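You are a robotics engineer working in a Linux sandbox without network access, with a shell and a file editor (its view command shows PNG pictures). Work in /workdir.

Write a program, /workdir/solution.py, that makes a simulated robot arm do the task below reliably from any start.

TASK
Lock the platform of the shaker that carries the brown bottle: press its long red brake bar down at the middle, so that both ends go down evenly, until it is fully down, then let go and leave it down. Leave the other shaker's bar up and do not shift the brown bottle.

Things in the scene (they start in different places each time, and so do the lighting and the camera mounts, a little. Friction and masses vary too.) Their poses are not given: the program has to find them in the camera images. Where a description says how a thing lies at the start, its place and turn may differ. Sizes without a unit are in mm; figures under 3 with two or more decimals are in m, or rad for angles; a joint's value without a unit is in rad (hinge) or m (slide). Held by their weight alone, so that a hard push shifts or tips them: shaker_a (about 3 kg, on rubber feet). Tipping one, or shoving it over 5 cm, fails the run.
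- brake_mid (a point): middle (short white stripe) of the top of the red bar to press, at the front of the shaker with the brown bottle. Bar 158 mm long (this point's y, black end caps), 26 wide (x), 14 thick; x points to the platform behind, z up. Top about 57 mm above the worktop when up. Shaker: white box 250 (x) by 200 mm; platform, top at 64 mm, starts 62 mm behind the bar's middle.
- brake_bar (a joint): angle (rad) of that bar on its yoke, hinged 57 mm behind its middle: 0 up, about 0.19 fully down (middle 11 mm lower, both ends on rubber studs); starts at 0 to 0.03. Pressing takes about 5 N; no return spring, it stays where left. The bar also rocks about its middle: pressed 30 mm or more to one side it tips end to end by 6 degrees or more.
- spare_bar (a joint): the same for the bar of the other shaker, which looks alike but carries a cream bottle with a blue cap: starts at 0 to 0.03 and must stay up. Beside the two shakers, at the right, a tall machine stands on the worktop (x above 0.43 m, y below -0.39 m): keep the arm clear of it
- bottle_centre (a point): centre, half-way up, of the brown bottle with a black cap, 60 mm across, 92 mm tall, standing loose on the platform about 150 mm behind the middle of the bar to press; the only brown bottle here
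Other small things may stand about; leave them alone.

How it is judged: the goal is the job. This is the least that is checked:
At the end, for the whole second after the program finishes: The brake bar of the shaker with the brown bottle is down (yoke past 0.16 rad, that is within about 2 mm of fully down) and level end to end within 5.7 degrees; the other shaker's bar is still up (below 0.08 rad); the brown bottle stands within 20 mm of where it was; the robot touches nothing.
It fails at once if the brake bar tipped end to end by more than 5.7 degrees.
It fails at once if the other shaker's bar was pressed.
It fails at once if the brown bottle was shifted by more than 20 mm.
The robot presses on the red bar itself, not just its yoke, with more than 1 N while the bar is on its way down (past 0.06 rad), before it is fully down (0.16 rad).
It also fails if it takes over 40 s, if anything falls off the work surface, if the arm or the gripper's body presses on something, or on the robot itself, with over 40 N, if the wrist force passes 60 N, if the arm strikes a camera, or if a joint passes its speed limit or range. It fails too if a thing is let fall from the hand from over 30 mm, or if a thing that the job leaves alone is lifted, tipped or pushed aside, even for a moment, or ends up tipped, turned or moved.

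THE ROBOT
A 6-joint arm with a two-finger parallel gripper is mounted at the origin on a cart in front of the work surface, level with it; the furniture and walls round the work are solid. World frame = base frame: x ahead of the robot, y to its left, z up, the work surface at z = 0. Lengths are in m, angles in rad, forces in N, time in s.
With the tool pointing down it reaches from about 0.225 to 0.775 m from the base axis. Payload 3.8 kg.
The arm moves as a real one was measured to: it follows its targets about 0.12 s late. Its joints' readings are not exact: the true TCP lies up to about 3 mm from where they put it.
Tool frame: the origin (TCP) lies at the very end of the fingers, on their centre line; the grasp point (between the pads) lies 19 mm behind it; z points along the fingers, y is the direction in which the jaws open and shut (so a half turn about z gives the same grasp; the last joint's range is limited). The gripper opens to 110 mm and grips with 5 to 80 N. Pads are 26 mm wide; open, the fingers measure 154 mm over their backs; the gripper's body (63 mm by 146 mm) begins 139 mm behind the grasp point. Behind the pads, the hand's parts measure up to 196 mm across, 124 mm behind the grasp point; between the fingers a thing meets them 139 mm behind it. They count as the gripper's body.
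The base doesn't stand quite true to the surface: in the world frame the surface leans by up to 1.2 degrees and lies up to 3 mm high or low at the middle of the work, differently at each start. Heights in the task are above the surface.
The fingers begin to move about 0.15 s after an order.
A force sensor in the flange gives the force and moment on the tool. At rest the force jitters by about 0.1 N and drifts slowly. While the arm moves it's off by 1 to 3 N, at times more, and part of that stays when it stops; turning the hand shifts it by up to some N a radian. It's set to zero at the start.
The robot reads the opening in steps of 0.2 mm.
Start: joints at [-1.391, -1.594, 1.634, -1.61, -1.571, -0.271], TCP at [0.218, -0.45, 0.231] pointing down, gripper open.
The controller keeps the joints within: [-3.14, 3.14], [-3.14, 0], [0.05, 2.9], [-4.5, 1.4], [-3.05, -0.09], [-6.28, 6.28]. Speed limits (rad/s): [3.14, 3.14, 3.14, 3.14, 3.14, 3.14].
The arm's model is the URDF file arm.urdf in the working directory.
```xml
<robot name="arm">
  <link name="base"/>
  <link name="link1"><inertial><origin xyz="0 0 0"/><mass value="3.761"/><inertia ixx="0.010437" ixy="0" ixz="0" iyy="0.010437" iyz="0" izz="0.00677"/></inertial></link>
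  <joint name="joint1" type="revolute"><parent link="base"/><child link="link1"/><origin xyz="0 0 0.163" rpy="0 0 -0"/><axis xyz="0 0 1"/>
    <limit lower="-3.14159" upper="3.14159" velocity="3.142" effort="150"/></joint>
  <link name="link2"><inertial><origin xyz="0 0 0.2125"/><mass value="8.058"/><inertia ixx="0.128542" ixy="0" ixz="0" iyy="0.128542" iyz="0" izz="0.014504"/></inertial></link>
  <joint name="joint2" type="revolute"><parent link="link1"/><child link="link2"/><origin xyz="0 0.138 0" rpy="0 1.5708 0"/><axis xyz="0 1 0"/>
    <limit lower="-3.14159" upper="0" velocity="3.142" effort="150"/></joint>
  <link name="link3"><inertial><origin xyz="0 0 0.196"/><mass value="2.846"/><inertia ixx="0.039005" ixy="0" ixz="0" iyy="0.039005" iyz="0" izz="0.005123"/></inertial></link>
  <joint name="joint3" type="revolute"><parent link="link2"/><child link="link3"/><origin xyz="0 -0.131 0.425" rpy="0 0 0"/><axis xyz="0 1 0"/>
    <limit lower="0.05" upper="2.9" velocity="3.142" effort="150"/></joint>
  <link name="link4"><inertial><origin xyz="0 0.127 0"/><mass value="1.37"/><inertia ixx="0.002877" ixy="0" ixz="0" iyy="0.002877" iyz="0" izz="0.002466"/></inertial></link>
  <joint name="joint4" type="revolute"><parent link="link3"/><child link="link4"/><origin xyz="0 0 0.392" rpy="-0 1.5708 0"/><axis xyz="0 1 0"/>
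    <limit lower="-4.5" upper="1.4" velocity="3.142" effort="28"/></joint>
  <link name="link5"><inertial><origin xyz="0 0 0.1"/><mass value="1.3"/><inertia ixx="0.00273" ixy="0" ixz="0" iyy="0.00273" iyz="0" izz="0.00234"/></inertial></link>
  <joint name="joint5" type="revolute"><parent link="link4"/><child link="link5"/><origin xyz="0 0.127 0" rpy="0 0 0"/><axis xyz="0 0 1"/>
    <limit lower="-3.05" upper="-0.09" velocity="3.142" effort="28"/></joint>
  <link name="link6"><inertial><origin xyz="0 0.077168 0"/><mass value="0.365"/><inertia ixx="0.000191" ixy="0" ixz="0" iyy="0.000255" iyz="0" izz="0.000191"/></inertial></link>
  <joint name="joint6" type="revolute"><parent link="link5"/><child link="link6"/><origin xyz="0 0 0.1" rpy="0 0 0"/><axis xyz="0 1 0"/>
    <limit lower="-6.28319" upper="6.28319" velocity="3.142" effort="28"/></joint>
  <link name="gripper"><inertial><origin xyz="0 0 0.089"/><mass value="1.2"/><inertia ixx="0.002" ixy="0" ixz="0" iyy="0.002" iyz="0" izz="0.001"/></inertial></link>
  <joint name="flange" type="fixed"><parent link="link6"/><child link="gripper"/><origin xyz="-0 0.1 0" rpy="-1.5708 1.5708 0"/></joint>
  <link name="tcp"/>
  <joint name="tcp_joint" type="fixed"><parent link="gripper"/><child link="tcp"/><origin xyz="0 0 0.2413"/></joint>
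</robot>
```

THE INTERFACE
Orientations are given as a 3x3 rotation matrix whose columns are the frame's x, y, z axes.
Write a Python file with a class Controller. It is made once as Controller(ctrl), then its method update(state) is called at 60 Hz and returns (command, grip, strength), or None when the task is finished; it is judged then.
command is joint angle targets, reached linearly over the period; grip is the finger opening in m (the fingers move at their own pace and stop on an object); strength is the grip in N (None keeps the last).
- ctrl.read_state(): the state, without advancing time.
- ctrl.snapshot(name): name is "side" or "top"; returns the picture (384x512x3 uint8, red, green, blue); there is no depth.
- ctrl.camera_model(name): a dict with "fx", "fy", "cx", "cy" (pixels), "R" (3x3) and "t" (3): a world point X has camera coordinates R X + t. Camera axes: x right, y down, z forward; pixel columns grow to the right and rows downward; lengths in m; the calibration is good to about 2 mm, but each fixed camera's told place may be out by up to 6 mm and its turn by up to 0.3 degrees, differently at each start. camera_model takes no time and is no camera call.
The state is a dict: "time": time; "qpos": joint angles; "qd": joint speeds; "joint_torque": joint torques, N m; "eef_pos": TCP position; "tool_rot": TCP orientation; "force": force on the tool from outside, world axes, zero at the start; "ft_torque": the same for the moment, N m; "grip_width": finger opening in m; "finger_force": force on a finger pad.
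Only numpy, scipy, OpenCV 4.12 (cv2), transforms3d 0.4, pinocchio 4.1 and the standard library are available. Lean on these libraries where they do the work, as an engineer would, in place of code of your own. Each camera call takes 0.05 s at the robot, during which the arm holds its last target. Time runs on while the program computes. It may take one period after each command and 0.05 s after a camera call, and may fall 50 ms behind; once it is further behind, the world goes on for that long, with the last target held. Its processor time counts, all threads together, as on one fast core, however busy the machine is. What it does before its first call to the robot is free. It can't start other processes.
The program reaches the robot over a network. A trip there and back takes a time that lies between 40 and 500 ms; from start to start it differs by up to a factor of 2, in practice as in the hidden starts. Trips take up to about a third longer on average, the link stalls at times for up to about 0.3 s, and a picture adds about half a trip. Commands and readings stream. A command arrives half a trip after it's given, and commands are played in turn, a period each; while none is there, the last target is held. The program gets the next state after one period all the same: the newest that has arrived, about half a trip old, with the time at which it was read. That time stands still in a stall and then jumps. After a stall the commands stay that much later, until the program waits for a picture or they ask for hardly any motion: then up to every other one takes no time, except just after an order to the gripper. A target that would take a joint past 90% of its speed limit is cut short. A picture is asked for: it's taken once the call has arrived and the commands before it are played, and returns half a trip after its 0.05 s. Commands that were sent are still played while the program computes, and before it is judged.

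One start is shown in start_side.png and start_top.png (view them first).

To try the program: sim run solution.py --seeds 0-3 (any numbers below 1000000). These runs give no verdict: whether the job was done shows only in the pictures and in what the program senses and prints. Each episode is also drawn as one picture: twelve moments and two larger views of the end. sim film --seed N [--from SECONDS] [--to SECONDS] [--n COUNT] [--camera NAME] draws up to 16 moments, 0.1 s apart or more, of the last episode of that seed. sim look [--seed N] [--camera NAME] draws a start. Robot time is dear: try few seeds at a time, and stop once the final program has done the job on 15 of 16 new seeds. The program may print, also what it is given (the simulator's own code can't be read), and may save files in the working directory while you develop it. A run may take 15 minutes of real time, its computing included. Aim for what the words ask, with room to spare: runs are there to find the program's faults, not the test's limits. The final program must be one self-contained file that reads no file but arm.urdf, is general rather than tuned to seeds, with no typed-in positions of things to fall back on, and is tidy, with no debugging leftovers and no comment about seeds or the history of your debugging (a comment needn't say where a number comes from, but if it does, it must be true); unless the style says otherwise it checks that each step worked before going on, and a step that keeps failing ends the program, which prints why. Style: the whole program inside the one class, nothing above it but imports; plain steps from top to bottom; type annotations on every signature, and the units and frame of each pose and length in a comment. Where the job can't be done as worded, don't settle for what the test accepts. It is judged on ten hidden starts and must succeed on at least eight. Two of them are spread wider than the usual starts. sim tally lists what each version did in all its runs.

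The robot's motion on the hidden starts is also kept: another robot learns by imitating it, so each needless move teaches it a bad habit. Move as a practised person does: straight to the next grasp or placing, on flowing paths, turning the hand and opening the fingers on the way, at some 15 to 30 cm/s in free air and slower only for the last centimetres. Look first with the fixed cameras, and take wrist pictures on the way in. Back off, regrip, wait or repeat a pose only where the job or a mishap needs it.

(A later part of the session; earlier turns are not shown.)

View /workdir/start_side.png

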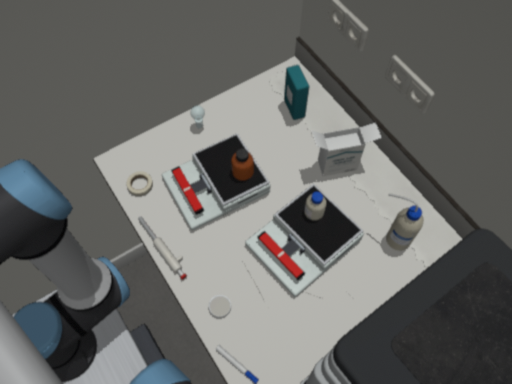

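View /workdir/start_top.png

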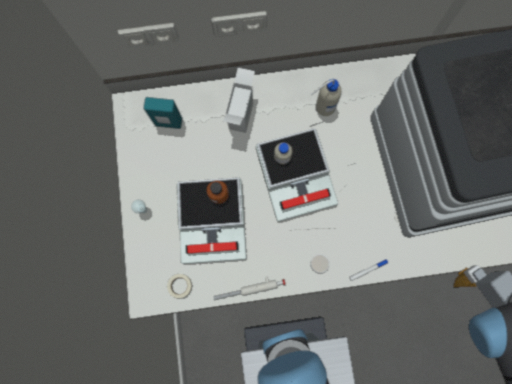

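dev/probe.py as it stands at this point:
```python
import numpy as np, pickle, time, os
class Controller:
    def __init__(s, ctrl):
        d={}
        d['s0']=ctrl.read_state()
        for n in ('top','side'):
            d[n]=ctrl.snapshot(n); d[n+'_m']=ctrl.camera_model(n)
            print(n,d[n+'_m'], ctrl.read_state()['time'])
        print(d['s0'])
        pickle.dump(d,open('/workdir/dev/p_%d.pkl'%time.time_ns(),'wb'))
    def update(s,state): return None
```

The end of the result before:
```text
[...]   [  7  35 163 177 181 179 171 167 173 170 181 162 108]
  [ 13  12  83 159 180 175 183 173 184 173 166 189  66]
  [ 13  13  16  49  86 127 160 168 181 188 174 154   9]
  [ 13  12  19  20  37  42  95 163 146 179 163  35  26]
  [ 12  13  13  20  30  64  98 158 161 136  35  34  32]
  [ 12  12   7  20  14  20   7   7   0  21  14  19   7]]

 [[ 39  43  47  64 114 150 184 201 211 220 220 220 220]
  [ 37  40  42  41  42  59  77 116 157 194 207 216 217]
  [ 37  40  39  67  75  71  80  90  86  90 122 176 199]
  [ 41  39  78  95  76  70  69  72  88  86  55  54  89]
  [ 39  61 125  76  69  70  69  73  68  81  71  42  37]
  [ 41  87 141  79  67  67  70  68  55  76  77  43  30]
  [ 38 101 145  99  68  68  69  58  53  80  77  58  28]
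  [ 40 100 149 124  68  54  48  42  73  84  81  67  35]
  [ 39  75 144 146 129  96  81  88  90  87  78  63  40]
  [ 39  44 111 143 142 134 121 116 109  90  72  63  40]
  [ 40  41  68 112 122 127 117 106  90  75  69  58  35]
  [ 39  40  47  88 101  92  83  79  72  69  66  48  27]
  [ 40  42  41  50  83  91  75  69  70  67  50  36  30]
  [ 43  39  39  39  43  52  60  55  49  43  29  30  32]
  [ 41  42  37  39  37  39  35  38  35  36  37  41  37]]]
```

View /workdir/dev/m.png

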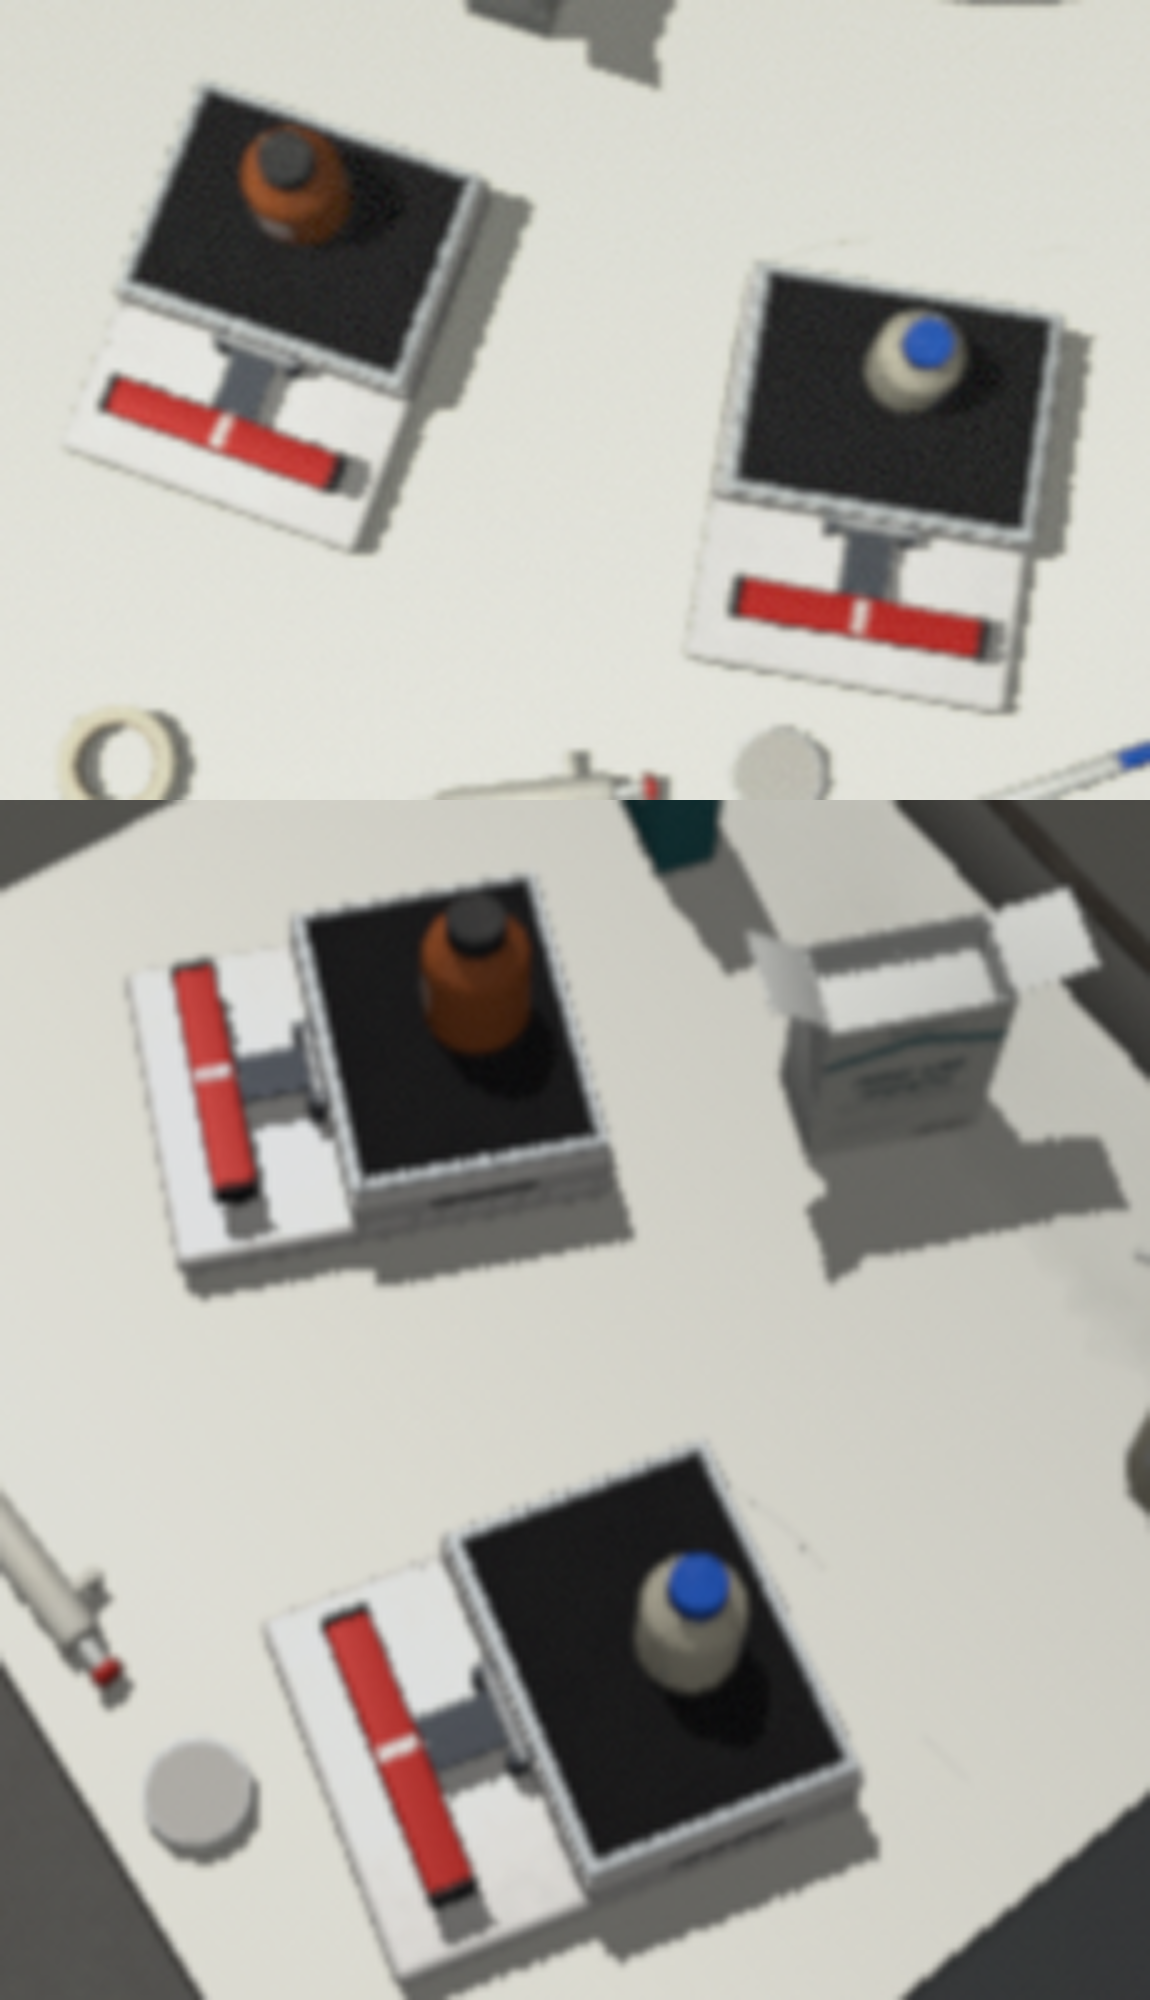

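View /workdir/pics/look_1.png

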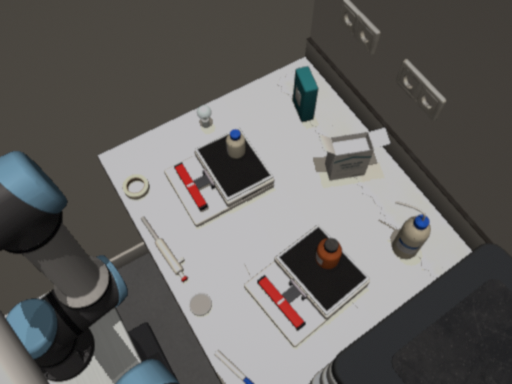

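```bash
cd /workdir; cat > solution.py <<'E'
from typing import Any, Generator, Optional

import cv2
import numpy as np
import pinocchio as pin
from scipy.interpolate import BPoly


class Controller:
    """Presses down the brake bar of the shaker that carries the brown bottle.

    Lengths are in m, angles in rad, forces in N and times in s. Points, heights and
    directions are in the world (base) frame unless their comment says otherwise.
    """

    Command = tuple[np.ndarray, float, float]  # joint targets (rad), opening (m), grip (N)

    PERIOD = 1 / 60
    TRIES = 3

    # The scene.
    BAR_TOP = 0.057  # m above the worktop, bar up
    BAR_SEEN_AT = 0.053  # m above the worktop: middle of the red top and side that a camera sees
    BOTTLE_SEEN_AT = 0.110  # m above the worktop: middle of the bottle
    BOTTLE_BEHIND = 0.150  # m behind the bar's middle, along the bar's x
    HEIGHT_DOUBT = 0.009  # m by which the bar may lie higher or lower than expected

    # The hand.
    OPENING = 0.0
    STRENGTH = 10.0

    # The motion.
    AIR_SPEED = 0.28  # m/s
    AIR_ACCEL = 0.6  # m/s^2
    TOUCH_SPEED = 0.02  # m/s
    HOVER = 0.016  # m above the bar's top, where the slow descent begins
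    LEAVE = 0.06  # m that the hand rises after the press

    def __init__(self, ctrl: Any) -> None:
        self.ctrl = ctrl
        self.model = pin.buildModelFromUrdf("arm.urdf")
        self.data = self.model.createData()
        self.tcp = self.model.getFrameId("tcp")
        self.state = ctrl.read_state()
        self.joints = np.array(self.state["qpos"])
        self.position = np.array(self.state["eef_pos"])
        self.rotation = np.array(self.state["tool_rot"])
        self.job = self.lock_platform()

    def update(self, state: dict) -> Optional[Command]:
        self.state = state
        try:
            return next(self.job, None)
        except RuntimeError as reason:
            print(f"Stopped: {reason}")
            return None

    def lock_platform(self) -> Generator[Command, None, None]:
        middle, along = self.find_bar()
        print(middle, along)
        yield from self.approach(middle, along)
        # experiment
        f0 = None
        z = self.position[2]
        while True:
            f = self.state["force"][2]
            zm = self.state["eef_pos"][2]
            if zm > middle[2] + 0.012: f0 = f
            if f - f0 > 18 or z < 0.02: break
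            v = 0.02 if z > middle[2]+0.002 else 0.003
            z -= v * self.PERIOD
            yield self.command(np.array([*middle[:2], z]), self.rotation)
        for i in range(40):
            yield self.command(self.position, self.rotation)
        for i in range(60):
            yield self.command(self.position + [0,0,0.001*min(1,i/20)], self.rotation)
        for i in range(30):
            yield self.command(self.position, self.rotation)

    def find_bar(self) -> tuple[np.ndarray, np.ndarray]:
        views = [self.bar_in_view(self.ctrl.snapshot(n), self.ctrl.camera_model(n)) for n in ("top", "side")]
        print(views)
        middle = np.mean([v[0] for v in views], axis=0)
        along = views[0][1]
        return np.array([*middle[:2], self.BAR_TOP]), along

    def bar_in_view(self, picture: np.ndarray, camera: dict) -> Optional[tuple[np.ndarray, np.ndarray]]:
        hue, saturation, value = cv2.split(cv2.cvtColor(picture, cv2.COLOR_RGB2HSV))
        coloured = (saturation > 110) & (value > 35)
        red = coloured & ((hue <= 3) | (hue >= 172))
        brown = coloured & (hue >= 5) & (hue <= 17)
        bottles = [p.mean(axis=0) for p in self.patches(brown, camera, self.BOTTLE_SEEN_AT) if len(p) > 60]
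        for points in self.patches(red, camera, self.BAR_SEEN_AT):
            middle = points.mean(axis=0)
            spread, axes = np.linalg.eigh(np.cov(points.T))
            width, length = np.sqrt(12 * np.abs(spread))
            if not (0.125 < length < 0.18 and 0.015 < width < 0.04):
                continue
            for bottle in bottles:
                behind, aside = np.abs((bottle - middle) @ axes)
                if abs(behind - self.BOTTLE_BEHIND) < 0.07 and aside < 0.1:
                    return middle, axes[:, 1]
        return None

    @staticmethod
    def patches(mask: np.ndarray, camera: dict, height: float) -> list[np.ndarray]:
        count, labels = cv2.connectedComponents(cv2.dilate(mask.astype(np.uint8), np.ones((7, 7), np.uint8)))
        rows, columns = np.nonzero(mask)
        rays = np.column_stack([(columns - camera["cx"]) / camera["fx"], (rows - camera["cy"]) / camera["fy"], np.ones(len(rows))]) @ camera["R"]
        eye = -camera["R"].T @ camera["t"]
        points = eye[:2] + rays[:, :2] * (height - eye[2]) / rays[:, 2:]
        groups = [points[labels[rows, columns] == label] for label in range(1, count)]
        return [group for group in groups if len(group) >= 40]

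    def approach(self, middle: np.ndarray, along: np.ndarray) -> Generator[Command, None, None]:
        start = self.position
        y_axis = np.array([*along, 0.0]) * np.sign(along[1])
        down = np.array([0.0, 0.0, -1.0])
        rotation = np.column_stack([np.cross(y_axis, down), y_axis, down])
        above = np.array([*middle[:2], start[2]])
        bend = start + (above - start) * [0.15, 0.5, 0.0]
        hover = middle + [0, 0, self.HOVER]
        yield from self.follow([start, bend, above, (above + hover)/2, hover], rotation, self.TOUCH_SPEED)

    def follow(self, controls: list[np.ndarray], rotation: np.ndarray, end_speed: float) -> Generator[Command, None, None]:
        curve = BPoly(np.array(controls)[:, None, :], [0, 1])
        u = np.linspace(0, 1, 400)
        steps = np.linalg.norm(np.diff(curve(u), axis=0), axis=1)
        way = np.concatenate([[0], np.cumsum(steps)])
        speed = np.minimum(self.AIR_SPEED, np.sqrt(np.minimum(2 * self.AIR_ACCEL * way, end_speed**2 + self.AIR_ACCEL * (way[-1] - way))))
        times = np.concatenate([[0], np.cumsum(2 * steps / (speed[1:] + speed[:-1]))])
        first = self.rotation
        turn = pin.log3(first.T @ rotation)
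        for time in np.arange(self.PERIOD, times[-1], self.PERIOD):
            share = min(1.0, time / (0.8 * times[-1]))
            yield self.command(curve(np.interp(time, times, u)), first @ pin.exp3(turn * share**2 * (3 - 2 * share)))

    def command(self, position: np.ndarray, rotation: np.ndarray) -> Command:
        joints = self.joints
        for _ in range(10):
            jacobian = pin.computeFrameJacobian(self.model, self.data, joints, self.tcp, pin.LOCAL_WORLD_ALIGNED)
            pin.framesForwardKinematics(self.model, self.data, joints)
            pose = self.data.oMf[self.tcp]
            error = np.concatenate([position - pose.translation, pin.log3(rotation @ pose.rotation.T)])
            if np.linalg.norm(error) < 1e-6:
                break
            joints = joints + np.linalg.solve(jacobian, error)
        self.joints, self.position, self.rotation = joints, position, rotation
        return joints, self.OPENING, self.STRENGTH
E
cat > dev/wrap.py <<'E'
# builds dev/logged.py = solution + logging
src=open('/workdir/solution.py').read().replace('class Controller:','class Base:').replace('Controller.','Base.')
src+='''
import pickle,time as _t
class Spy:
    def __init__(s,c,log): s.c=c; s.log=log
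    def read_state(s): return s.c.read_state()
    def snapshot(s,n):
        p=s.c.snapshot(n); s.log.setdefault(n,p); return p
    def camera_model(s,n):
        m=s.c.camera_model(n); s.log[n+'_m']=m; return m
class Controller(Base):
    def __init__(s,c):
        s.log={'rows':[]}
        #PATCH
        super().__init__(Spy(c,s.log))
    def update(s,st):
        r=super().update(st)
        s.log['rows'].append([st['time'],*st['eef_pos'],*st['force'],*st['ft_torque'],*s.position,st['grip_width'],*st['qpos']])
        if r is None:
            n='/workdir/dev/r_%d.pkl'%_t.time_ns(); pickle.dump(s.log,open(n,'wb')); print(n)
        return r
'''
import sys
if len(sys.argv)>1: src=src.replace('#PATCH',sys.argv[1])
open('/workdir/dev/logged.py','w').write(src)
E
cat > dev/vis.py <<'E'
import sys,pickle,glob,numpy as np
sys.path.insert(0,'.')
from solution import Controller as C
c=C.__new__(C)
for f in sorted(glob.glob('dev/[pr]_*.pkl')):
    d=pickle.load(open(f,'rb'))
    v=[c.bar_in_view(d[n],d[n+'_m']) for n in('top','side')]
    print(np.round(v[0][0],4),np.round((v[1][0]-v[0][0])*1e3,1),[round(np.degrees(np.arctan(x[1][0]/x[1][1])),1) for x in v])
E
python3 dev/vis.py; python3 -c "import matplotlib; print(matplotlib.__version__)"
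```

```text
[0.5647 0.2631] [-0.6  4.9] [np.float64(21.7), np.float64(21.2)]
[ 0.5208 -0.1018] [ 1.3 -1.3] [np.float64(4.1), np.float64(4.3)]
[0.5843 0.2392] [-9.6  3. ] [np.float64(23.6), np.float64(23.2)]
[ 0.5526 -0.1713] [  4.9 -13.4] [np.float64(-20.0), np.float64(-19.9)]
Traceback (most recent call last):
  File "<string>", line 1, in <module>
    import matplotlib; print(matplotlib.__version__)
    ^^^^^^^^^^^^^^^^^
ModuleNotFoundError: No module named 'matplotlib'
```

```bash
cd /workdir; python3 dev/wrap.py; sim run dev/logged.py --seeds 2-3
cat > dev/show.py <<'E'
import sys,pickle,glob,numpy as np
np.set_printoptions(linewidth=200,suppress=True,precision=2)
n=int(sys.argv[1]); step=int(sys.argv[2])
for f in sorted(glob.glob('dev/r_*.pkl'))[-n:]:
    r=np.array(pickle.load(open(f,'rb'))['rows']); print(f)
    for i,x in enumerate(r):
        if i%(step if x[3]<0.085 else 15)==0: print('%.2f'%x[0],x[1:4]*1e3,'cz %.1f'%(x[12]*1e3),x[4:7],x[7:10],'%.1f'%(x[13]*1e3))
E
python3 dev/show.py 2 5
```

```text
seed 2: ran (12.67 s)
  peaks (forces smoothed over 0.04 s; joint_speed as a share of its limit): {'wrist_N': 27.86, 'joint_speed': 0.27}
  printed:
    [(array([0.56474847, 0.26310219]), array([0.37001048, 0.92902758])), (array([0.56417553, 0.26803384]), array([0.36103667, 0.93255162]))]
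    [0.564462   0.26556801 0.057     ] [0.37001048 0.92902758]
    /workdir/dev/r_1799213012833640253.pkl
seed 3: ran (13.95 s)
  peaks (forces smoothed over 0.04 s; joint_speed as a share of its limit): {'wrist_N': 29.71, 'joint_speed': 0.21}
  printed:
    [(array([ 0.5207651 , -0.10184568]), array([0.07222467, 0.99738839])), (array([ 0.52203086, -0.10311289]), array([0.07575157, 0.99712672]))]
    [ 0.52139798 -0.10247928  0.057     ] [0.07222467 0.99738839]
    /workdir/dev/r_1799213014249169069.pkl
seed 2 drawn, picture: /workdir/pics/film_6_2.png
seed 3 drawn, picture: /workdir/pics/film_6_3.png
2 run
dev/r_1799213012833640253.pkl
0.00 [ 217.86 -450.02  231.08] cz 231.1 [0. 0. 0.] [-0.  0.  0.] 110.4
0.68 [ 218.03 -448.81  231.05] cz 231.1 [ 0.29 -0.12  0.26] [-0.06  0.02 -0.  ] 110.4
0.93 [ 221.58 -427.23  230.98] cz 231.0 [-0.78 -1.89 -0.01] [-0.16  0.03 -0.01] 30.6
1.18 [ 233.3  -373.4   231.18] cz 230.8 [-1.43 -1.13 -0.23] [-0.03  0.03  0.  ] 0.4
1.43 [ 253.   -304.25  230.97] cz 230.1 [ 0.65 -0.65 -2.04] [ 0.02  0.02 -0.01] 0.4
1.68 [ 275.43 -240.48  230.22] cz 228.8 [ 0.44  0.32 -0.51] [-0.    0.02 -0.01] 0.4
1.94 [ 303.7  -171.52  228.86] cz 226.7 [-2.08  0.39 -0.34] [0.01 0.   0.  ] 0.4
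2.18 [ 332.   -110.21  226.69] cz 223.5 [ 1.07  3.34 -0.23] [0.04 0.01 0.01] 0.4
2.43 [363.64 -48.01 223.52] cz 218.7 [-1.06  0.82  0.41] [0.   0.02 0.01] 0.4
2.68 [396.35  11.45 218.95] cz 211.8 [-1.44  0.58 -0.47] [-0.02  0.02  0.  ] 0.4
2.92 [430.41  68.99 212.4 ] cz 201.4 [-0.7   2.58 -0.36] [0.02 0.02 0.01] 0.4
3.18 [468.58 129.49 201.88] cz 185.1 [0.55 0.33 0.6 ] [ 0.01 -0.   -0.  ] 0.4
3.43 [506.55 185.96 185.52] cz 156.8 [-0.41  2.41  0.67] [ 0.02 -0.01  0.  ] 0.4
3.69 [542.69 236.55 156.27] cz 117.5 [0.22 0.92 1.46] [ 0.14 -0.07  0.01] 0.4
3.94 [560.82 260.91 117.24] cz 86.0 [1.9  2.75 0.41] [ 0.1  -0.07  0.02] 0.4
4.18 [564.17 265.3   87.06] cz 72.7 [-1.52  1.85  0.29] [0.04 0.   0.01] 0.4
4.27 [564.27 265.46  80.4 ] cz 71.0 [ 1.07  1.66 -0.3 ] [ 0.01  0.   -0.  ] 0.4
4.35 [564.33 265.53  75.87] cz 69.4 [ 0.06  1.49 -0.48] [ 0.01  0.01 -0.  ] 0.4
4.43 [564.35 265.54  73.1 ] cz 67.7 [0.3  1.4  0.16] [0.   0.01 0.  ] 0.4
4.49 [564.43 265.53  71.75] cz 66.0 [0.07 2.11 0.67] [ 0.01  0.01 -0.01] 0.4
4.58 [564.45 265.56  69.84] cz 64.4 [0.17 1.64 0.76] [0.02 0.   0.  ] 0.4
4.69 [564.46 265.58  67.66] cz 62.7 [0.4  1.16 1.02] [0.03 0.02 0.02] 0.4
4.73 [564.46 265.55  66.82] cz 61.0 [0.87 1.28 1.  ] [ 0.01  0.02 -0.  ] 0.4
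4.73 [564.46 265.55  66.82] cz 59.4 [0.87 1.28 1.  ] [ 0.01  0.02 -0.  ] 0.4
4.93 [564.41 265.55  63.21] cz 58.6 [0.28 1.22 0.01] [0.01 0.01 0.01] 0.4
5.02 [564.48 265.55  62.74] cz 58.3 [0.13 1.62 0.15] [ 0.    0.02 -0.  ] 0.4
5.10 [564.51 265.6   61.79] cz 58.1 [ 0.73  1.   -0.13] [0.02 0.01 0.01] 0.4
5.18 [564.48 265.55  60.29] cz 57.8 [ 0.34  1.05 -0.21] [0.01 0.   0.  ] 0.4
5.27 [564.43 265.55  59.06] cz 57.6 [0.35 1.21 0.12] [0.01 0.   0.01] 0.4
5.34 [564.49 265.54  58.58] cz 57.3 [-0.21  1.36  1.45] [0.02 0.07 0.01] 0.4
5.43 [564.54 265.59  58.38] cz 57.1 [-0.68  1.7   3.15] [0.05 0.23 0.02] 0.4
5.53 [564.59 265.61  58.17] cz 56.8 [-1.42  1.5   4.32] [0.06 0.37 0.01] 0.4
5.60 [564.6  265.7   58.06] cz 56.6 [-1.4   1.79  5.52] [0.07 0.47 0.  ] 0.4
5.68 [564.63 265.73  57.87] cz 56.3 [-1.47  1.35  5.63] [0.09 0.55 0.01] 0.4
5.77 [564.62 265.71  57.62] cz 56.1 [-1.7   1.33  6.03] [0.11 0.6  0.01] 0.4
5.84 [564.6  265.72  57.42] cz 55.8 [-1.76  1.74  6.05] [0.13 0.62 0.01] 0.4
5.92 [564.57 265.71  57.16] cz 55.6 [-2.42  1.49  6.21] [0.14 0.65 0.01] 0.4
6.03 [564.53 265.76  56.84] cz 55.3 [-2.01  1.92  6.13] [0.16 0.71 0.01] 0.4
6.08 [564.55 265.78  56.71] cz 55.1 [-2.15  1.77  6.31] [0.18 0.73 0.01] 0.4
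6.17 [564.53 265.78  56.4 ] cz 54.8 [-2.15  2.09  6.29] [0.18 0.74 0.01] 0.4
6.27 [564.55 265.77  56.12] cz 54.6 [-1.93  1.63  6.09] [0.2  0.79 0.01] 0.4
6.34 [564.52 265.78  55.89] cz 54.3 [-2.19  2.    5.94] [0.2  0.79 0.01] 0.4
6.43 [564.49 265.75  55.58] cz 54.1 [-2.1   1.8   6.05] [ 0.22  0.83 -0.  ] 0.4
6.53 [564.52 265.78  55.37] cz 53.8 [-2.35  1.73  5.8 ] [0.24 0.85 0.01] 0.4
6.60 [564.5  265.81  55.1 ] cz 53.6 [-2.79  1.63  5.76] [0.23 0.87 0.  ] 0.4
6.67 [564.5  265.78  54.86] cz 53.3 [-2.57  2.09  5.73] [ 0.25  0.88 -0.02] 0.4
6.77 [564.48 265.78  54.6 ] cz 53.1 [-2.2   2.19  5.68] [0.25 0.91 0.01] 0.4
6.84 [564.47 265.83  54.39] cz 52.8 [-2.32  2.24  6.04] [ 0.27  0.88 -0.01] 0.4
6.93 [564.44 265.83  54.06] cz 52.6 [-2.4   2.04  6.21] [0.28 0.92 0.  ] 0.4
7.02 [564.45 265.84  53.87] cz 52.3 [-2.39  2.1   6.19] [0.28 0.92 0.01] 0.4
7.09 [564.44 265.83  53.59] cz 52.1 [-2.62  2.15  5.85] [0.28 0.92 0.03] 0.4
7.18 [564.47 265.78  53.31] cz 51.8 [-2.81  2.21  6.19] [0.28 0.94 0.  ] 0.4
7.27 [564.5  265.81  53.11] cz 51.6 [-2.82  2.18  6.25] [0.28 0.94 0.  ] 0.4
7.35 [564.47 265.86  52.86] cz 51.3 [-3.02  2.44  6.  ] [0.29 0.96 0.  ] 0.4
7.41 [564.48 265.86  52.67] cz 51.1 [-3.06  2.5   6.17] [0.31 0.95 0.01] 0.4
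7.50 [564.48 265.86  52.42] cz 50.8 [-2.87  2.32  6.  ] [0.32 0.97 0.02] 0.4
7.61 [564.47 265.83  52.07] cz 50.6 [-2.58  2.5   6.36] [0.31 0.96 0.02] 0.4
7.67 [564.49 265.83  51.92] cz 50.3 [-2.73  2.46  5.99] [ 0.31  0.93 -0.01] 0.4
7.77 [564.47 265.83  51.61] cz 50.1 [-2.86  2.44  5.68] [ 0.31  0.93 -0.  ] 0.4
7.85 [564.48 265.86  51.38] cz 49.8 [-2.95  2.31  5.73] [ 0.32  0.92 -0.01] 0.4
7.92 [564.46 265.82  51.16] cz 49.6 [-3.02  2.2   5.91] [0.31 0.95 0.01] 0.4
8.01 [564.42 265.86  50.84] cz 49.3 [-2.8   2.34  6.13] [ 0.29  0.95 -0.01] 0.4
8.10 [564.46 265.82  50.6 ] cz 49.1 [-2.72  1.98  6.64] [0.25 1.   0.01] 0.4
8.18 [564.44 265.83  50.39] cz 48.8 [-3.06  1.83  6.28] [0.21 1.04 0.01] 0.4
8.26 [564.42 265.78  50.11] cz 48.6 [-3.1   2.01  6.21] [0.17 1.06 0.01] 0.4
8.36 [564.42 265.81  49.82] cz 48.3 [-3.59  1.9   6.95] [ 0.15  1.15 -0.  ] 0.4
8.43 [564.45 265.84  49.67] cz 48.1 [-3.75  1.72  8.2 ] [ 0.12  1.29 -0.  ] 0.4
8.52 [564.49 265.82  49.51] cz 47.8 [-4.03  1.5   9.27] [ 0.1   1.43 -0.02] 0.4
8.60 [564.53 265.83  49.34] cz 47.6 [-4.56  1.43 10.41] [ 0.04  1.61 -0.01] 0.4
8.68 [564.52 265.85  49.16] cz 47.3 [-5.01  1.47 11.81] [-0.    1.78 -0.  ] 0.4
8.78 [564.58 265.87  49.07] cz 47.1 [-5.72  1.11 13.37] [-0.05  1.99 -0.01] 0.4
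8.85 [564.57 265.87  48.85] cz 46.8 [-6.28  1.19 14.5 ] [-0.07  2.16 -0.03] 0.4
8.93 [564.64 265.87  48.79] cz 46.6 [-6.86  0.98 15.71] [-0.13  2.34 -0.01] 0.4
9.02 [564.65 265.89  48.61] cz 46.3 [-7.54  0.78 17.54] [-0.18  2.57 -0.03] 0.4
9.10 [564.65 265.95  48.46] cz 46.1 [-8.08  0.72 19.  ] [-0.23  2.79 -0.02] 0.4
9.18 [564.67 265.89  48.31] cz 46.1 [-8.67  0.5  20.45] [-0.31  3.02 -0.02] 0.4
9.27 [564.69 265.93  48.17] cz 46.1 [-9.46  0.28 22.3 ] [-0.35  3.24 -0.03] 0.4
9.35 [564.74 265.92  48.05] cz 46.1 [-9.99  0.27 23.87] [-0.44  3.49 -0.02] 0.4
9.43 [564.73 265.98  47.92] cz 46.1 [-10.85   0.    25.35] [-0.48  3.68 -0.02] 0.4
9.51 [564.76 265.96  47.89] cz 46.1 [-10.9   -0.14  25.76] [-0.51  3.74 -0.02] 0.4
9.59 [564.75 265.95  47.88] cz 46.1 [-11.23  -0.16  25.65] [-0.5   3.76 -0.03] 0.4
9.62 [564.79 265.98  47.96] cz 46.1 [-11.08  -0.09  25.57] [-0.5   3.76 -0.01] 0.4
9.77 [564.77 265.95  47.92] cz 46.1 [-10.85   0.03  25.71] [-0.5   3.75 -0.01] 0.4
9.84 [564.74 265.96  47.9 ] cz 46.9 [-11.14  -0.4   25.74] [-0.52  3.75 -0.02] 0.4
9.93 [564.75 265.96  47.87] cz 48.9 [-11.07  -0.24  25.52] [-0.51  3.75 -0.01] 0.4
10.01 [564.68 265.93  48.05] cz 52.1 [-10.32   0.18  23.28] [-0.42  3.44 -0.01] 0.4
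10.10 [564.57 265.93  48.78] cz 56.6 [-6.69  0.86 13.8 ] [-0.15  2.32 -0.03] 0.4
10.18 [564.44 265.79  50.24] cz 61.6 [-1.89  1.08  2.37] [0.13 0.58 0.01] 0.4
10.27 [564.41 265.64  53.14] cz 66.6 [ 0.39  0.55 -0.54] [-0.    0.01 -0.  ] 0.4
10.35 [564.44 265.58  57.45] cz 71.6 [ 0.12  1.27 -0.6 ] [0.   0.   0.01] 0.4
10.43 [564.53 265.56  62.22] cz 76.6 [-0.01  1.23  0.55] [ 0.01 -0.   -0.  ] 0.4
10.52 [564.48 265.58  66.57] cz 81.6 [ 0.47  1.69 -0.7 ] [ 0.01  0.01 -0.  ] 0.4
10.58 [564.43 265.55  70.31] cz 86.6 [ 0.68  1.05 -0.48] [-0.    0.01  0.01] 0.4
10.68 [564.47 265.57  76.28] cz 91.6 [ 0.43  1.94 -0.68] [ 0.01  0.02 -0.  ] 0.4
10.74 [564.48 265.55  79.76] cz 95.6 [ 0.58  1.62 -0.41] [-0.    0.01 -0.  ] 0.4
10.93 [564.46 265.59  91.22] cz 95.6 [-0.03  1.06  0.3 ] [0.01 0.02 0.01] 0.4
11.18 [564.51 265.56  95.55] cz 95.6 [ 0.42  1.21 -0.09] [0.01 0.   0.01] 0.4
dev/r_1799213014249169069.pkl
0.00 [ 217.88 -450.04  231.1 ] cz 231.1 [0. 0. 0.] [-0.01  0.    0.01] 110.4
0.80 [ 217.87 -450.05  231.11] cz 231.1 [-0.   -0.25 -0.17] [-0.03  0.01  0.  ] 110.4
1.05 [ 221.17 -438.88  231.01] cz 230.7 [-0.64 -0.57 -1.73] [-0.16  0.07 -0.  ] 64.9
1.30 [ 239.56 -396.16  230.92] cz 229.0 [-0.94 -1.35 -0.38] [-0.06  0.09 -0.  ] 1.1
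1.54 [ 274.35 -339.98  229.86] cz 224.9 [-1.   -2.71 -1.64] [0.01 0.03 0.01] 0.4
1.79 [ 316.94 -286.2   226.81] cz 217.1 [ 0.18 -1.06  0.27] [0.04 0.02 0.01] 0.4
2.03 [ 360.56 -239.6   221.11] cz 203.0 [-3.3   0.82  0.69] [ 0.03  0.02 -0.  ] 0.4
2.30 [ 414.03 -189.2   209.38] cz 176.4 [ 0.54 -0.37 -0.16] [0.04 0.02 0.01] 0.4
2.53 [ 461.54 -148.89  190.45] cz 134.1 [-2.11 -0.32  1.58] [ 0.04  0.   -0.01] 0.4
2.80 [ 505.03 -114.74  151.35] cz 96.0 [-0.73 -0.07 -0.6 ] [ 0.12 -0.1   0.  ] 0.4
3.04 [ 519.27 -103.99  110.66] cz 75.6 [-2.08 -0.63 -0.72] [ 0.04 -0.05  0.01] 0.4
3.30 [ 521.25 -102.45   81.94] cz 69.7 [-1.39  0.01 -0.69] [0.02 0.04 0.01] 0.4
3.38 [ 521.28 -102.45   76.86] cz 68.0 [-2.29 -0.2  -0.72] [ 0.02  0.02 -0.01] 0.4
3.45 [ 521.34 -102.47   74.3 ] cz 66.4 [-2.37  0.21 -0.42] [0.02 0.03 0.  ] 0.4
3.53 [ 521.34 -102.46   72.1 ] cz 64.7 [-1.79  0.38 -0.2 ] [ 0.01  0.03 -0.01] 0.4
3.62 [ 521.37 -102.46   70.3 ] cz 63.0 [-1.68  0.33 -0.4 ] [0.02 0.03 0.  ] 0.4
3.69 [ 521.39 -102.5    68.82] cz 61.4 [-1.88  0.5  -0.13] [0.01 0.04 0.  ] 0.4
3.79 [ 521.44 -102.49   66.84] cz 59.7 [-1.46  0.6  -0.14] [ 0.03  0.01 -0.  ] 0.4
3.83 [ 521.39 -102.49   65.95] cz 58.6 [-1.58  0.65 -0.17] [0.01 0.02 0.  ] 0.4
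3.95 [ 521.41 -102.47   63.67] cz 58.3 [-1.48  0.4  -0.06] [0.03 0.03 0.01] 0.4
4.04 [ 521.41 -102.47   61.79] cz 58.1 [-1.4   0.04  0.1 ] [0.03 0.01 0.  ] 0.4
4.13 [ 521.4  -102.49   59.99] cz 57.8 [-1.53  0.18 -0.27] [ 0.02  0.03 -0.  ] 0.4
4.20 [ 521.34 -102.45   59.07] cz 57.6 [-1.16  0.24 -0.17] [0.01 0.02 0.01] 0.4
4.26 [ 521.38 -102.47   58.66] cz 57.3 [-1.64  0.31 -0.02] [0.03 0.03 0.  ] 0.4
4.37 [ 521.39 -102.5    58.22] cz 57.1 [-1.87  0.15  0.03] [0.02 0.03 0.01] 0.4
4.46 [ 521.39 -102.47   57.92] cz 56.8 [-2.33  0.27  0.1 ] [0.01 0.01 0.01] 0.4
4.53 [ 521.44 -102.47   57.7 ] cz 56.6 [-2.28  0.26  0.15] [0.03 0.04 0.  ] 0.4
4.63 [ 521.36 -102.48   57.36] cz 56.3 [-2.18  0.32  0.02] [ 0.02  0.03 -0.  ] 0.4
4.72 [ 521.41 -102.49   57.14] cz 56.1 [-2.12  0.44  0.04] [0.02 0.01 0.  ] 0.4
4.78 [ 521.41 -102.48   56.95] cz 55.8 [-1.88  0.07  0.08] [0.01 0.03 0.  ] 0.4
4.87 [ 521.4  -102.53   56.71] cz 55.6 [-2.17  0.7   0.14] [0.02 0.02 0.01] 0.4
4.96 [ 521.41 -102.51   56.41] cz 55.3 [-2.1   0.32  0.02] [ 0.03  0.02 -0.01] 0.4
5.02 [ 521.4  -102.46   56.28] cz 55.1 [-2.1   0.37 -0.04] [0.01 0.03 0.01] 0.4
5.12 [ 521.39 -102.45   55.94] cz 54.8 [-1.7   0.2   0.12] [ 0.01  0.03 -0.01] 0.4
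5.19 [ 521.41 -102.49   55.71] cz 54.6 [-1.76  0.42  0.09] [ 0.02  0.01 -0.01] 0.4
5.28 [ 521.41 -102.49   55.46] cz 54.3 [-1.74  0.55 -0.21] [0.02 0.04 0.01] 0.4
5.37 [ 521.38 -102.47   55.16] cz 54.1 [-1.67  0.55  0.07] [ 0.01  0.02 -0.01] 0.4
5.46 [ 521.38 -102.52   54.91] cz 53.8 [-1.8   0.3   0.05] [ 0.01  0.02 -0.01] 0.4
5.54 [ 521.41 -102.49   54.65] cz 53.6 [-1.52  0.22 -0.37] [0.01 0.02 0.  ] 0.4
5.61 [ 521.4  -102.46   54.45] cz 53.3 [-1.65  0.41 -0.02] [0.02 0.02 0.01] 0.4
5.67 [ 521.4  -102.48   54.31] cz 53.1 [-1.8   0.28  0.21] [0.03 0.02 0.  ] 0.4
5.79 [ 521.38 -102.48   53.9 ] cz 52.8 [-1.72  0.43 -0.13] [0.01 0.02 0.  ] 0.4
5.85 [ 521.38 -102.51   53.71] cz 52.6 [-1.51  0.48 -0.26] [0.02 0.01 0.01] 0.4
5.94 [ 521.38 -102.46   53.45] cz 52.3 [-1.45  0.56 -0.34] [0.01 0.   0.  ] 0.4
6.05 [ 521.39 -102.46   53.14] cz 52.1 [-1.67  0.28  0.06] [ 0.03  0.01 -0.  ] 0.4
6.13 [ 521.39 -102.49   52.89] cz 51.8 [-1.53  0.46  0.01] [ 0.03  0.02 -0.  ] 0.4
6.22 [ 521.41 -102.48   52.66] cz 51.6 [-1.99  0.35  0.32] [ 0.01  0.03 -0.01] 0.4
6.30 [ 521.44 -102.55   52.44] cz 51.3 [-1.77  0.27  0.94] [0.01 0.05 0.01] 0.4
6.36 [ 521.44 -102.53   52.29] cz 51.1 [-1.74  0.48  1.27] [ 0.01  0.1  -0.  ] 0.4
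6.46 [ 521.49 -102.56   52.05] cz 50.8 [-2.09  0.36  2.63] [-0.    0.23 -0.  ] 0.4
6.55 [ 521.51 -102.61   51.85] cz 50.6 [-2.77  0.37  3.85] [-0.01  0.38 -0.01] 0.4
6.62 [ 521.53 -102.63   51.72] cz 50.3 [-2.99  0.5   5.37] [-0.03  0.5   0.01] 0.4
6.71 [ 521.54 -102.63   51.49] cz 50.1 [-3.38  0.46  5.19] [-0.01  0.58  0.  ] 0.4
6.80 [ 521.53 -102.65   51.24] cz 49.8 [-3.55  0.13  5.42] [-0.03  0.63 -0.  ] 0.4
6.88 [ 521.54 -102.68   51.  ] cz 49.6 [-3.85  0.41  5.42] [-0.01  0.66 -0.01] 0.4
6.94 [ 521.52 -102.68   50.79] cz 49.3 [-3.96  0.44  5.3 ] [-0.01  0.68  0.  ] 0.4
7.04 [ 521.49 -102.66   50.49] cz 49.1 [-3.99  0.05  5.4 ] [ 0.    0.72 -0.01] 0.4
7.12 [ 521.45 -102.7    50.22] cz 48.8 [-4.06  0.34  5.09] [0.   0.76 0.01] 0.4
7.19 [ 521.47 -102.64   50.02] cz 48.6 [-4.31  0.22  5.43] [-0.01  0.81  0.  ] 0.4
7.28 [ 521.45 -102.66   49.74] cz 48.3 [-4.32  0.36  5.36] [-0.01  0.82  0.  ] 0.4
7.32 [ 521.46 -102.64   49.66] cz 48.1 [-4.4   0.29  5.31] [0.01 0.84 0.01] 0.4
7.46 [ 521.42 -102.65   49.18] cz 47.8 [-4.7   0.21  5.29] [ 0.01  0.88 -0.01] 0.4
7.54 [ 521.4  -102.66   48.95] cz 47.6 [-4.36  0.16  5.45] [-0.    0.88  0.  ] 0.4
7.60 [ 521.39 -102.63   48.81] cz 47.3 [-4.59  0.07  5.58] [0.01 0.92 0.02] 0.4
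7.67 [ 521.37 -102.63   48.62] cz 47.1 [-4.64  0.19  5.5 ] [ 0.01  0.94 -0.  ] 0.4
7.80 [ 521.41 -102.63   48.25] cz 46.8 [-4.7  -0.22  5.36] [-0.    0.97 -0.01] 0.4
7.88 [ 521.38 -102.61   48.03] cz 46.6 [-4.62  0.07  5.77] [0.01 0.97 0.01] 0.4
7.97 [ 521.38 -102.62   47.74] cz 46.3 [-4.57  0.29  5.52] [ 0.01  1.01 -0.  ] 0.4
8.05 [ 521.38 -102.65   47.48] cz 46.1 [-4.69  0.12  5.49] [0.02 1.01 0.01] 0.4
8.13 [ 521.37 -102.67   47.24] cz 45.8 [-4.96 -0.    5.49] [0.01 1.04 0.01] 0.4
8.21 [ 521.37 -102.63   47.03] cz 45.6 [-5.19 -0.08  5.1 ] [0.02 1.04 0.  ] 0.4
8.28 [ 521.41 -102.65   46.83] cz 45.3 [-4.84  0.44  5.47] [ 0.01  1.05 -0.01] 0.4
8.37 [ 521.34 -102.65   46.51] cz 45.1 [-5.05 -0.06  5.43] [ 0.01  1.06 -0.01] 0.4
8.45 [ 521.38 -102.64   46.31] cz 44.8 [-4.99  0.16  5.24] [ 0.03  1.06 -0.  ] 0.4
8.53 [ 521.38 -102.65   46.09] cz 44.6 [-4.82  0.14  5.19] [0.02 1.08 0.01] 0.4
8.61 [ 521.31 -102.66   45.78] cz 44.3 [-4.89  0.14  4.95] [ 0.04  1.08 -0.01] 0.4
8.71 [ 521.33 -102.6    45.48] cz 44.1 [-4.88  0.28  4.95] [0.03 1.11 0.01] 0.4
8.78 [ 521.35 -102.61   45.28] cz 43.8 [-5.2   0.55  5.33] [ 0.03  1.13 -0.  ] 0.4
8.85 [ 521.32 -102.6    45.06] cz 43.6 [-5.15  0.22  5.18] [ 0.04  1.13 -0.  ] 0.4
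8.94 [ 521.31 -102.64   44.78] cz 43.3 [-5.02  0.5   5.15] [ 0.03  1.13 -0.  ] 0.4
9.04 [ 521.31 -102.6    44.47] cz 43.1 [-5.12  0.69  5.22] [ 0.04  1.12 -0.01] 0.4
9.12 [ 521.32 -102.61   44.27] cz 42.8 [-4.91  0.44  5.04] [0.07 1.13 0.01] 0.4
9.22 [ 521.34 -102.59   43.98] cz 42.6 [-5.53  0.87  5.39] [ 0.12  1.16 -0.01] 0.4
9.28 [ 521.34 -102.61   43.82] cz 42.3 [-5.6   0.61  5.42] [0.15 1.18 0.  ] 0.4
9.37 [ 521.31 -102.53   43.5 ] cz 42.1 [-5.78  1.12  5.83] [ 0.23  1.22 -0.01] 0.4
9.45 [ 521.35 -102.53   43.29] cz 41.8 [-5.61  0.75  6.18] [0.28 1.22 0.  ] 0.4
9.54 [ 521.31 -102.52   43.01] cz 41.6 [-5.66  1.22  5.98] [0.33 1.25 0.  ] 0.4
9.61 [ 521.31 -102.52   42.78] cz 41.3 [-6.06  1.26  7.02] [ 0.36  1.32 -0.  ] 0.4
9.69 [ 521.38 -102.51   42.67] cz 41.1 [-6.28  1.55  8.18] [0.42 1.48 0.01] 0.4
9.78 [ 521.4  -102.56   42.43] cz 40.8 [-6.87  1.8   9.73] [0.5  1.64 0.  ] 0.4
9.88 [ 521.4  -102.54   42.18] cz 40.6 [-7.35  1.83 11.63] [0.58 1.83 0.01] 0.4
9.97 [ 521.47 -102.57   42.07] cz 40.3 [-7.83  1.94 12.59] [0.66 2.01 0.  ] 0.4
10.04 [ 521.48 -102.58   41.9 ] cz 40.1 [-8.52  2.66 14.22] [0.74 2.18 0.01] 0.4
10.13 [ 521.51 -102.61   41.71] cz 39.8 [-9.49  2.71 16.42] [0.82 2.41 0.01] 0.4
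10.18 [ 521.52 -102.57   41.59] cz 39.6 [-9.61  3.02 17.2 ] [0.87 2.54 0.01] 0.4
10.29 [ 521.54 -102.63   41.39] cz 39.4 [-10.33   2.89  19.45] [0.97 2.82 0.01] 0.4
10.37 [ 521.63 -102.66   41.32] cz 39.4 [-11.46   3.61  20.71] [1.06 3.01 0.  ] 0.4
10.46 [ 521.63 -102.64   41.11] cz 39.4 [-12.31   3.66  23.15] [1.16 3.29 0.  ] 0.4
10.55 [ 521.64 -102.64   40.92] cz 39.4 [-12.95   4.18  25.19] [1.26 3.57 0.01] 0.4
10.62 [ 521.66 -102.69   40.8 ] cz 39.4 [-13.36   4.42  26.06] [1.34 3.72 0.01] 0.4
10.71 [ 521.73 -102.67   40.83] cz 39.4 [-13.62   4.43  27.05] [ 1.36  3.79 -0.01] 0.4
10.80 [ 521.68 -102.65   40.8 ] cz 39.4 [-13.62   4.57  26.87] [1.37 3.81 0.01] 0.4
10.88 [ 521.71 -102.65   40.8 ] cz 39.4 [-13.6    4.32  26.8 ] [1.37 3.81 0.01] 0.4
10.97 [ 521.7  -102.66   40.79] cz 39.5 [-13.59   4.5   26.8 ] [1.37 3.81 0.  ] 0.4
11.05 [ 521.69 -102.69   40.8 ] cz 40.5 [-13.56   4.57  26.98] [1.37 3.82 0.01] 0.4
11.08 [ 521.7  -102.67   40.81] cz 42.7 [-13.4    4.58  26.67] [ 1.38  3.81 -0.  ] 0.4
11.19 [ 521.67 -102.66   40.8 ] cz 46.2 [-13.52   4.8   26.9 ] [ 1.36  3.79 -0.  ] 0.4
11.28 [ 521.68 -102.66   40.9 ] cz 50.9 [-13.05   4.21  24.96] [1.29 3.63 0.  ] 0.4
11.38 [ 521.61 -102.64   41.31] cz 55.9 [-11.15   3.77  19.68] [1.05 3.05 0.  ] 0.4
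11.46 [ 521.4  -102.52   42.41] cz 60.9 [-7.35  1.52  7.36] [0.51 1.66 0.  ] 0.4
11.50 [ 521.26 -102.51   43.29] cz 65.9 [-4.3   0.9   1.55] [0.14 0.73 0.  ] 0.4
11.62 [ 521.35 -102.48   48.47] cz 70.9 [-1.53  0.53 -1.22] [0.03 0.01 0.02] 0.4
11.71 [ 521.39 -102.47   53.17] cz 75.9 [-1.96  0.85 -0.32] [0.01 0.02 0.  ] 0.4
11.80 [ 521.44 -102.51   58.64] cz 80.9 [-2.44  0.5  -1.17] [0.01 0.01 0.  ] 0.4
11.88 [ 521.41 -102.52   63.58] cz 85.9 [-0.58  0.48 -0.35] [0.02 0.03 0.01] 0.4
11.97 [ 521.43 -102.44   68.59] cz 88.9 [-1.56  0.64 -1.2 ] [0.03 0.02 0.  ] 0.4
12.05 [ 521.4  -102.46   73.53] cz 88.9 [-1.88 -0.09 -1.  ] [0.01 0.02 0.  ] 0.4
12.13 [ 521.41 -102.51   78.6 ] cz 88.9 [-0.92  0.51 -0.22] [ 0.01  0.02 -0.01] 0.4
12.22 [ 521.41 -102.47   83.56] cz 88.9 [-2.45 -0.13  0.02] [0.03 0.03 0.01] 0.4
12.30 [ 521.56 -102.57   87.4 ] cz 88.9 [-2.09  0.29  0.53] [ 0.02  0.01 -0.  ] 0.4
```

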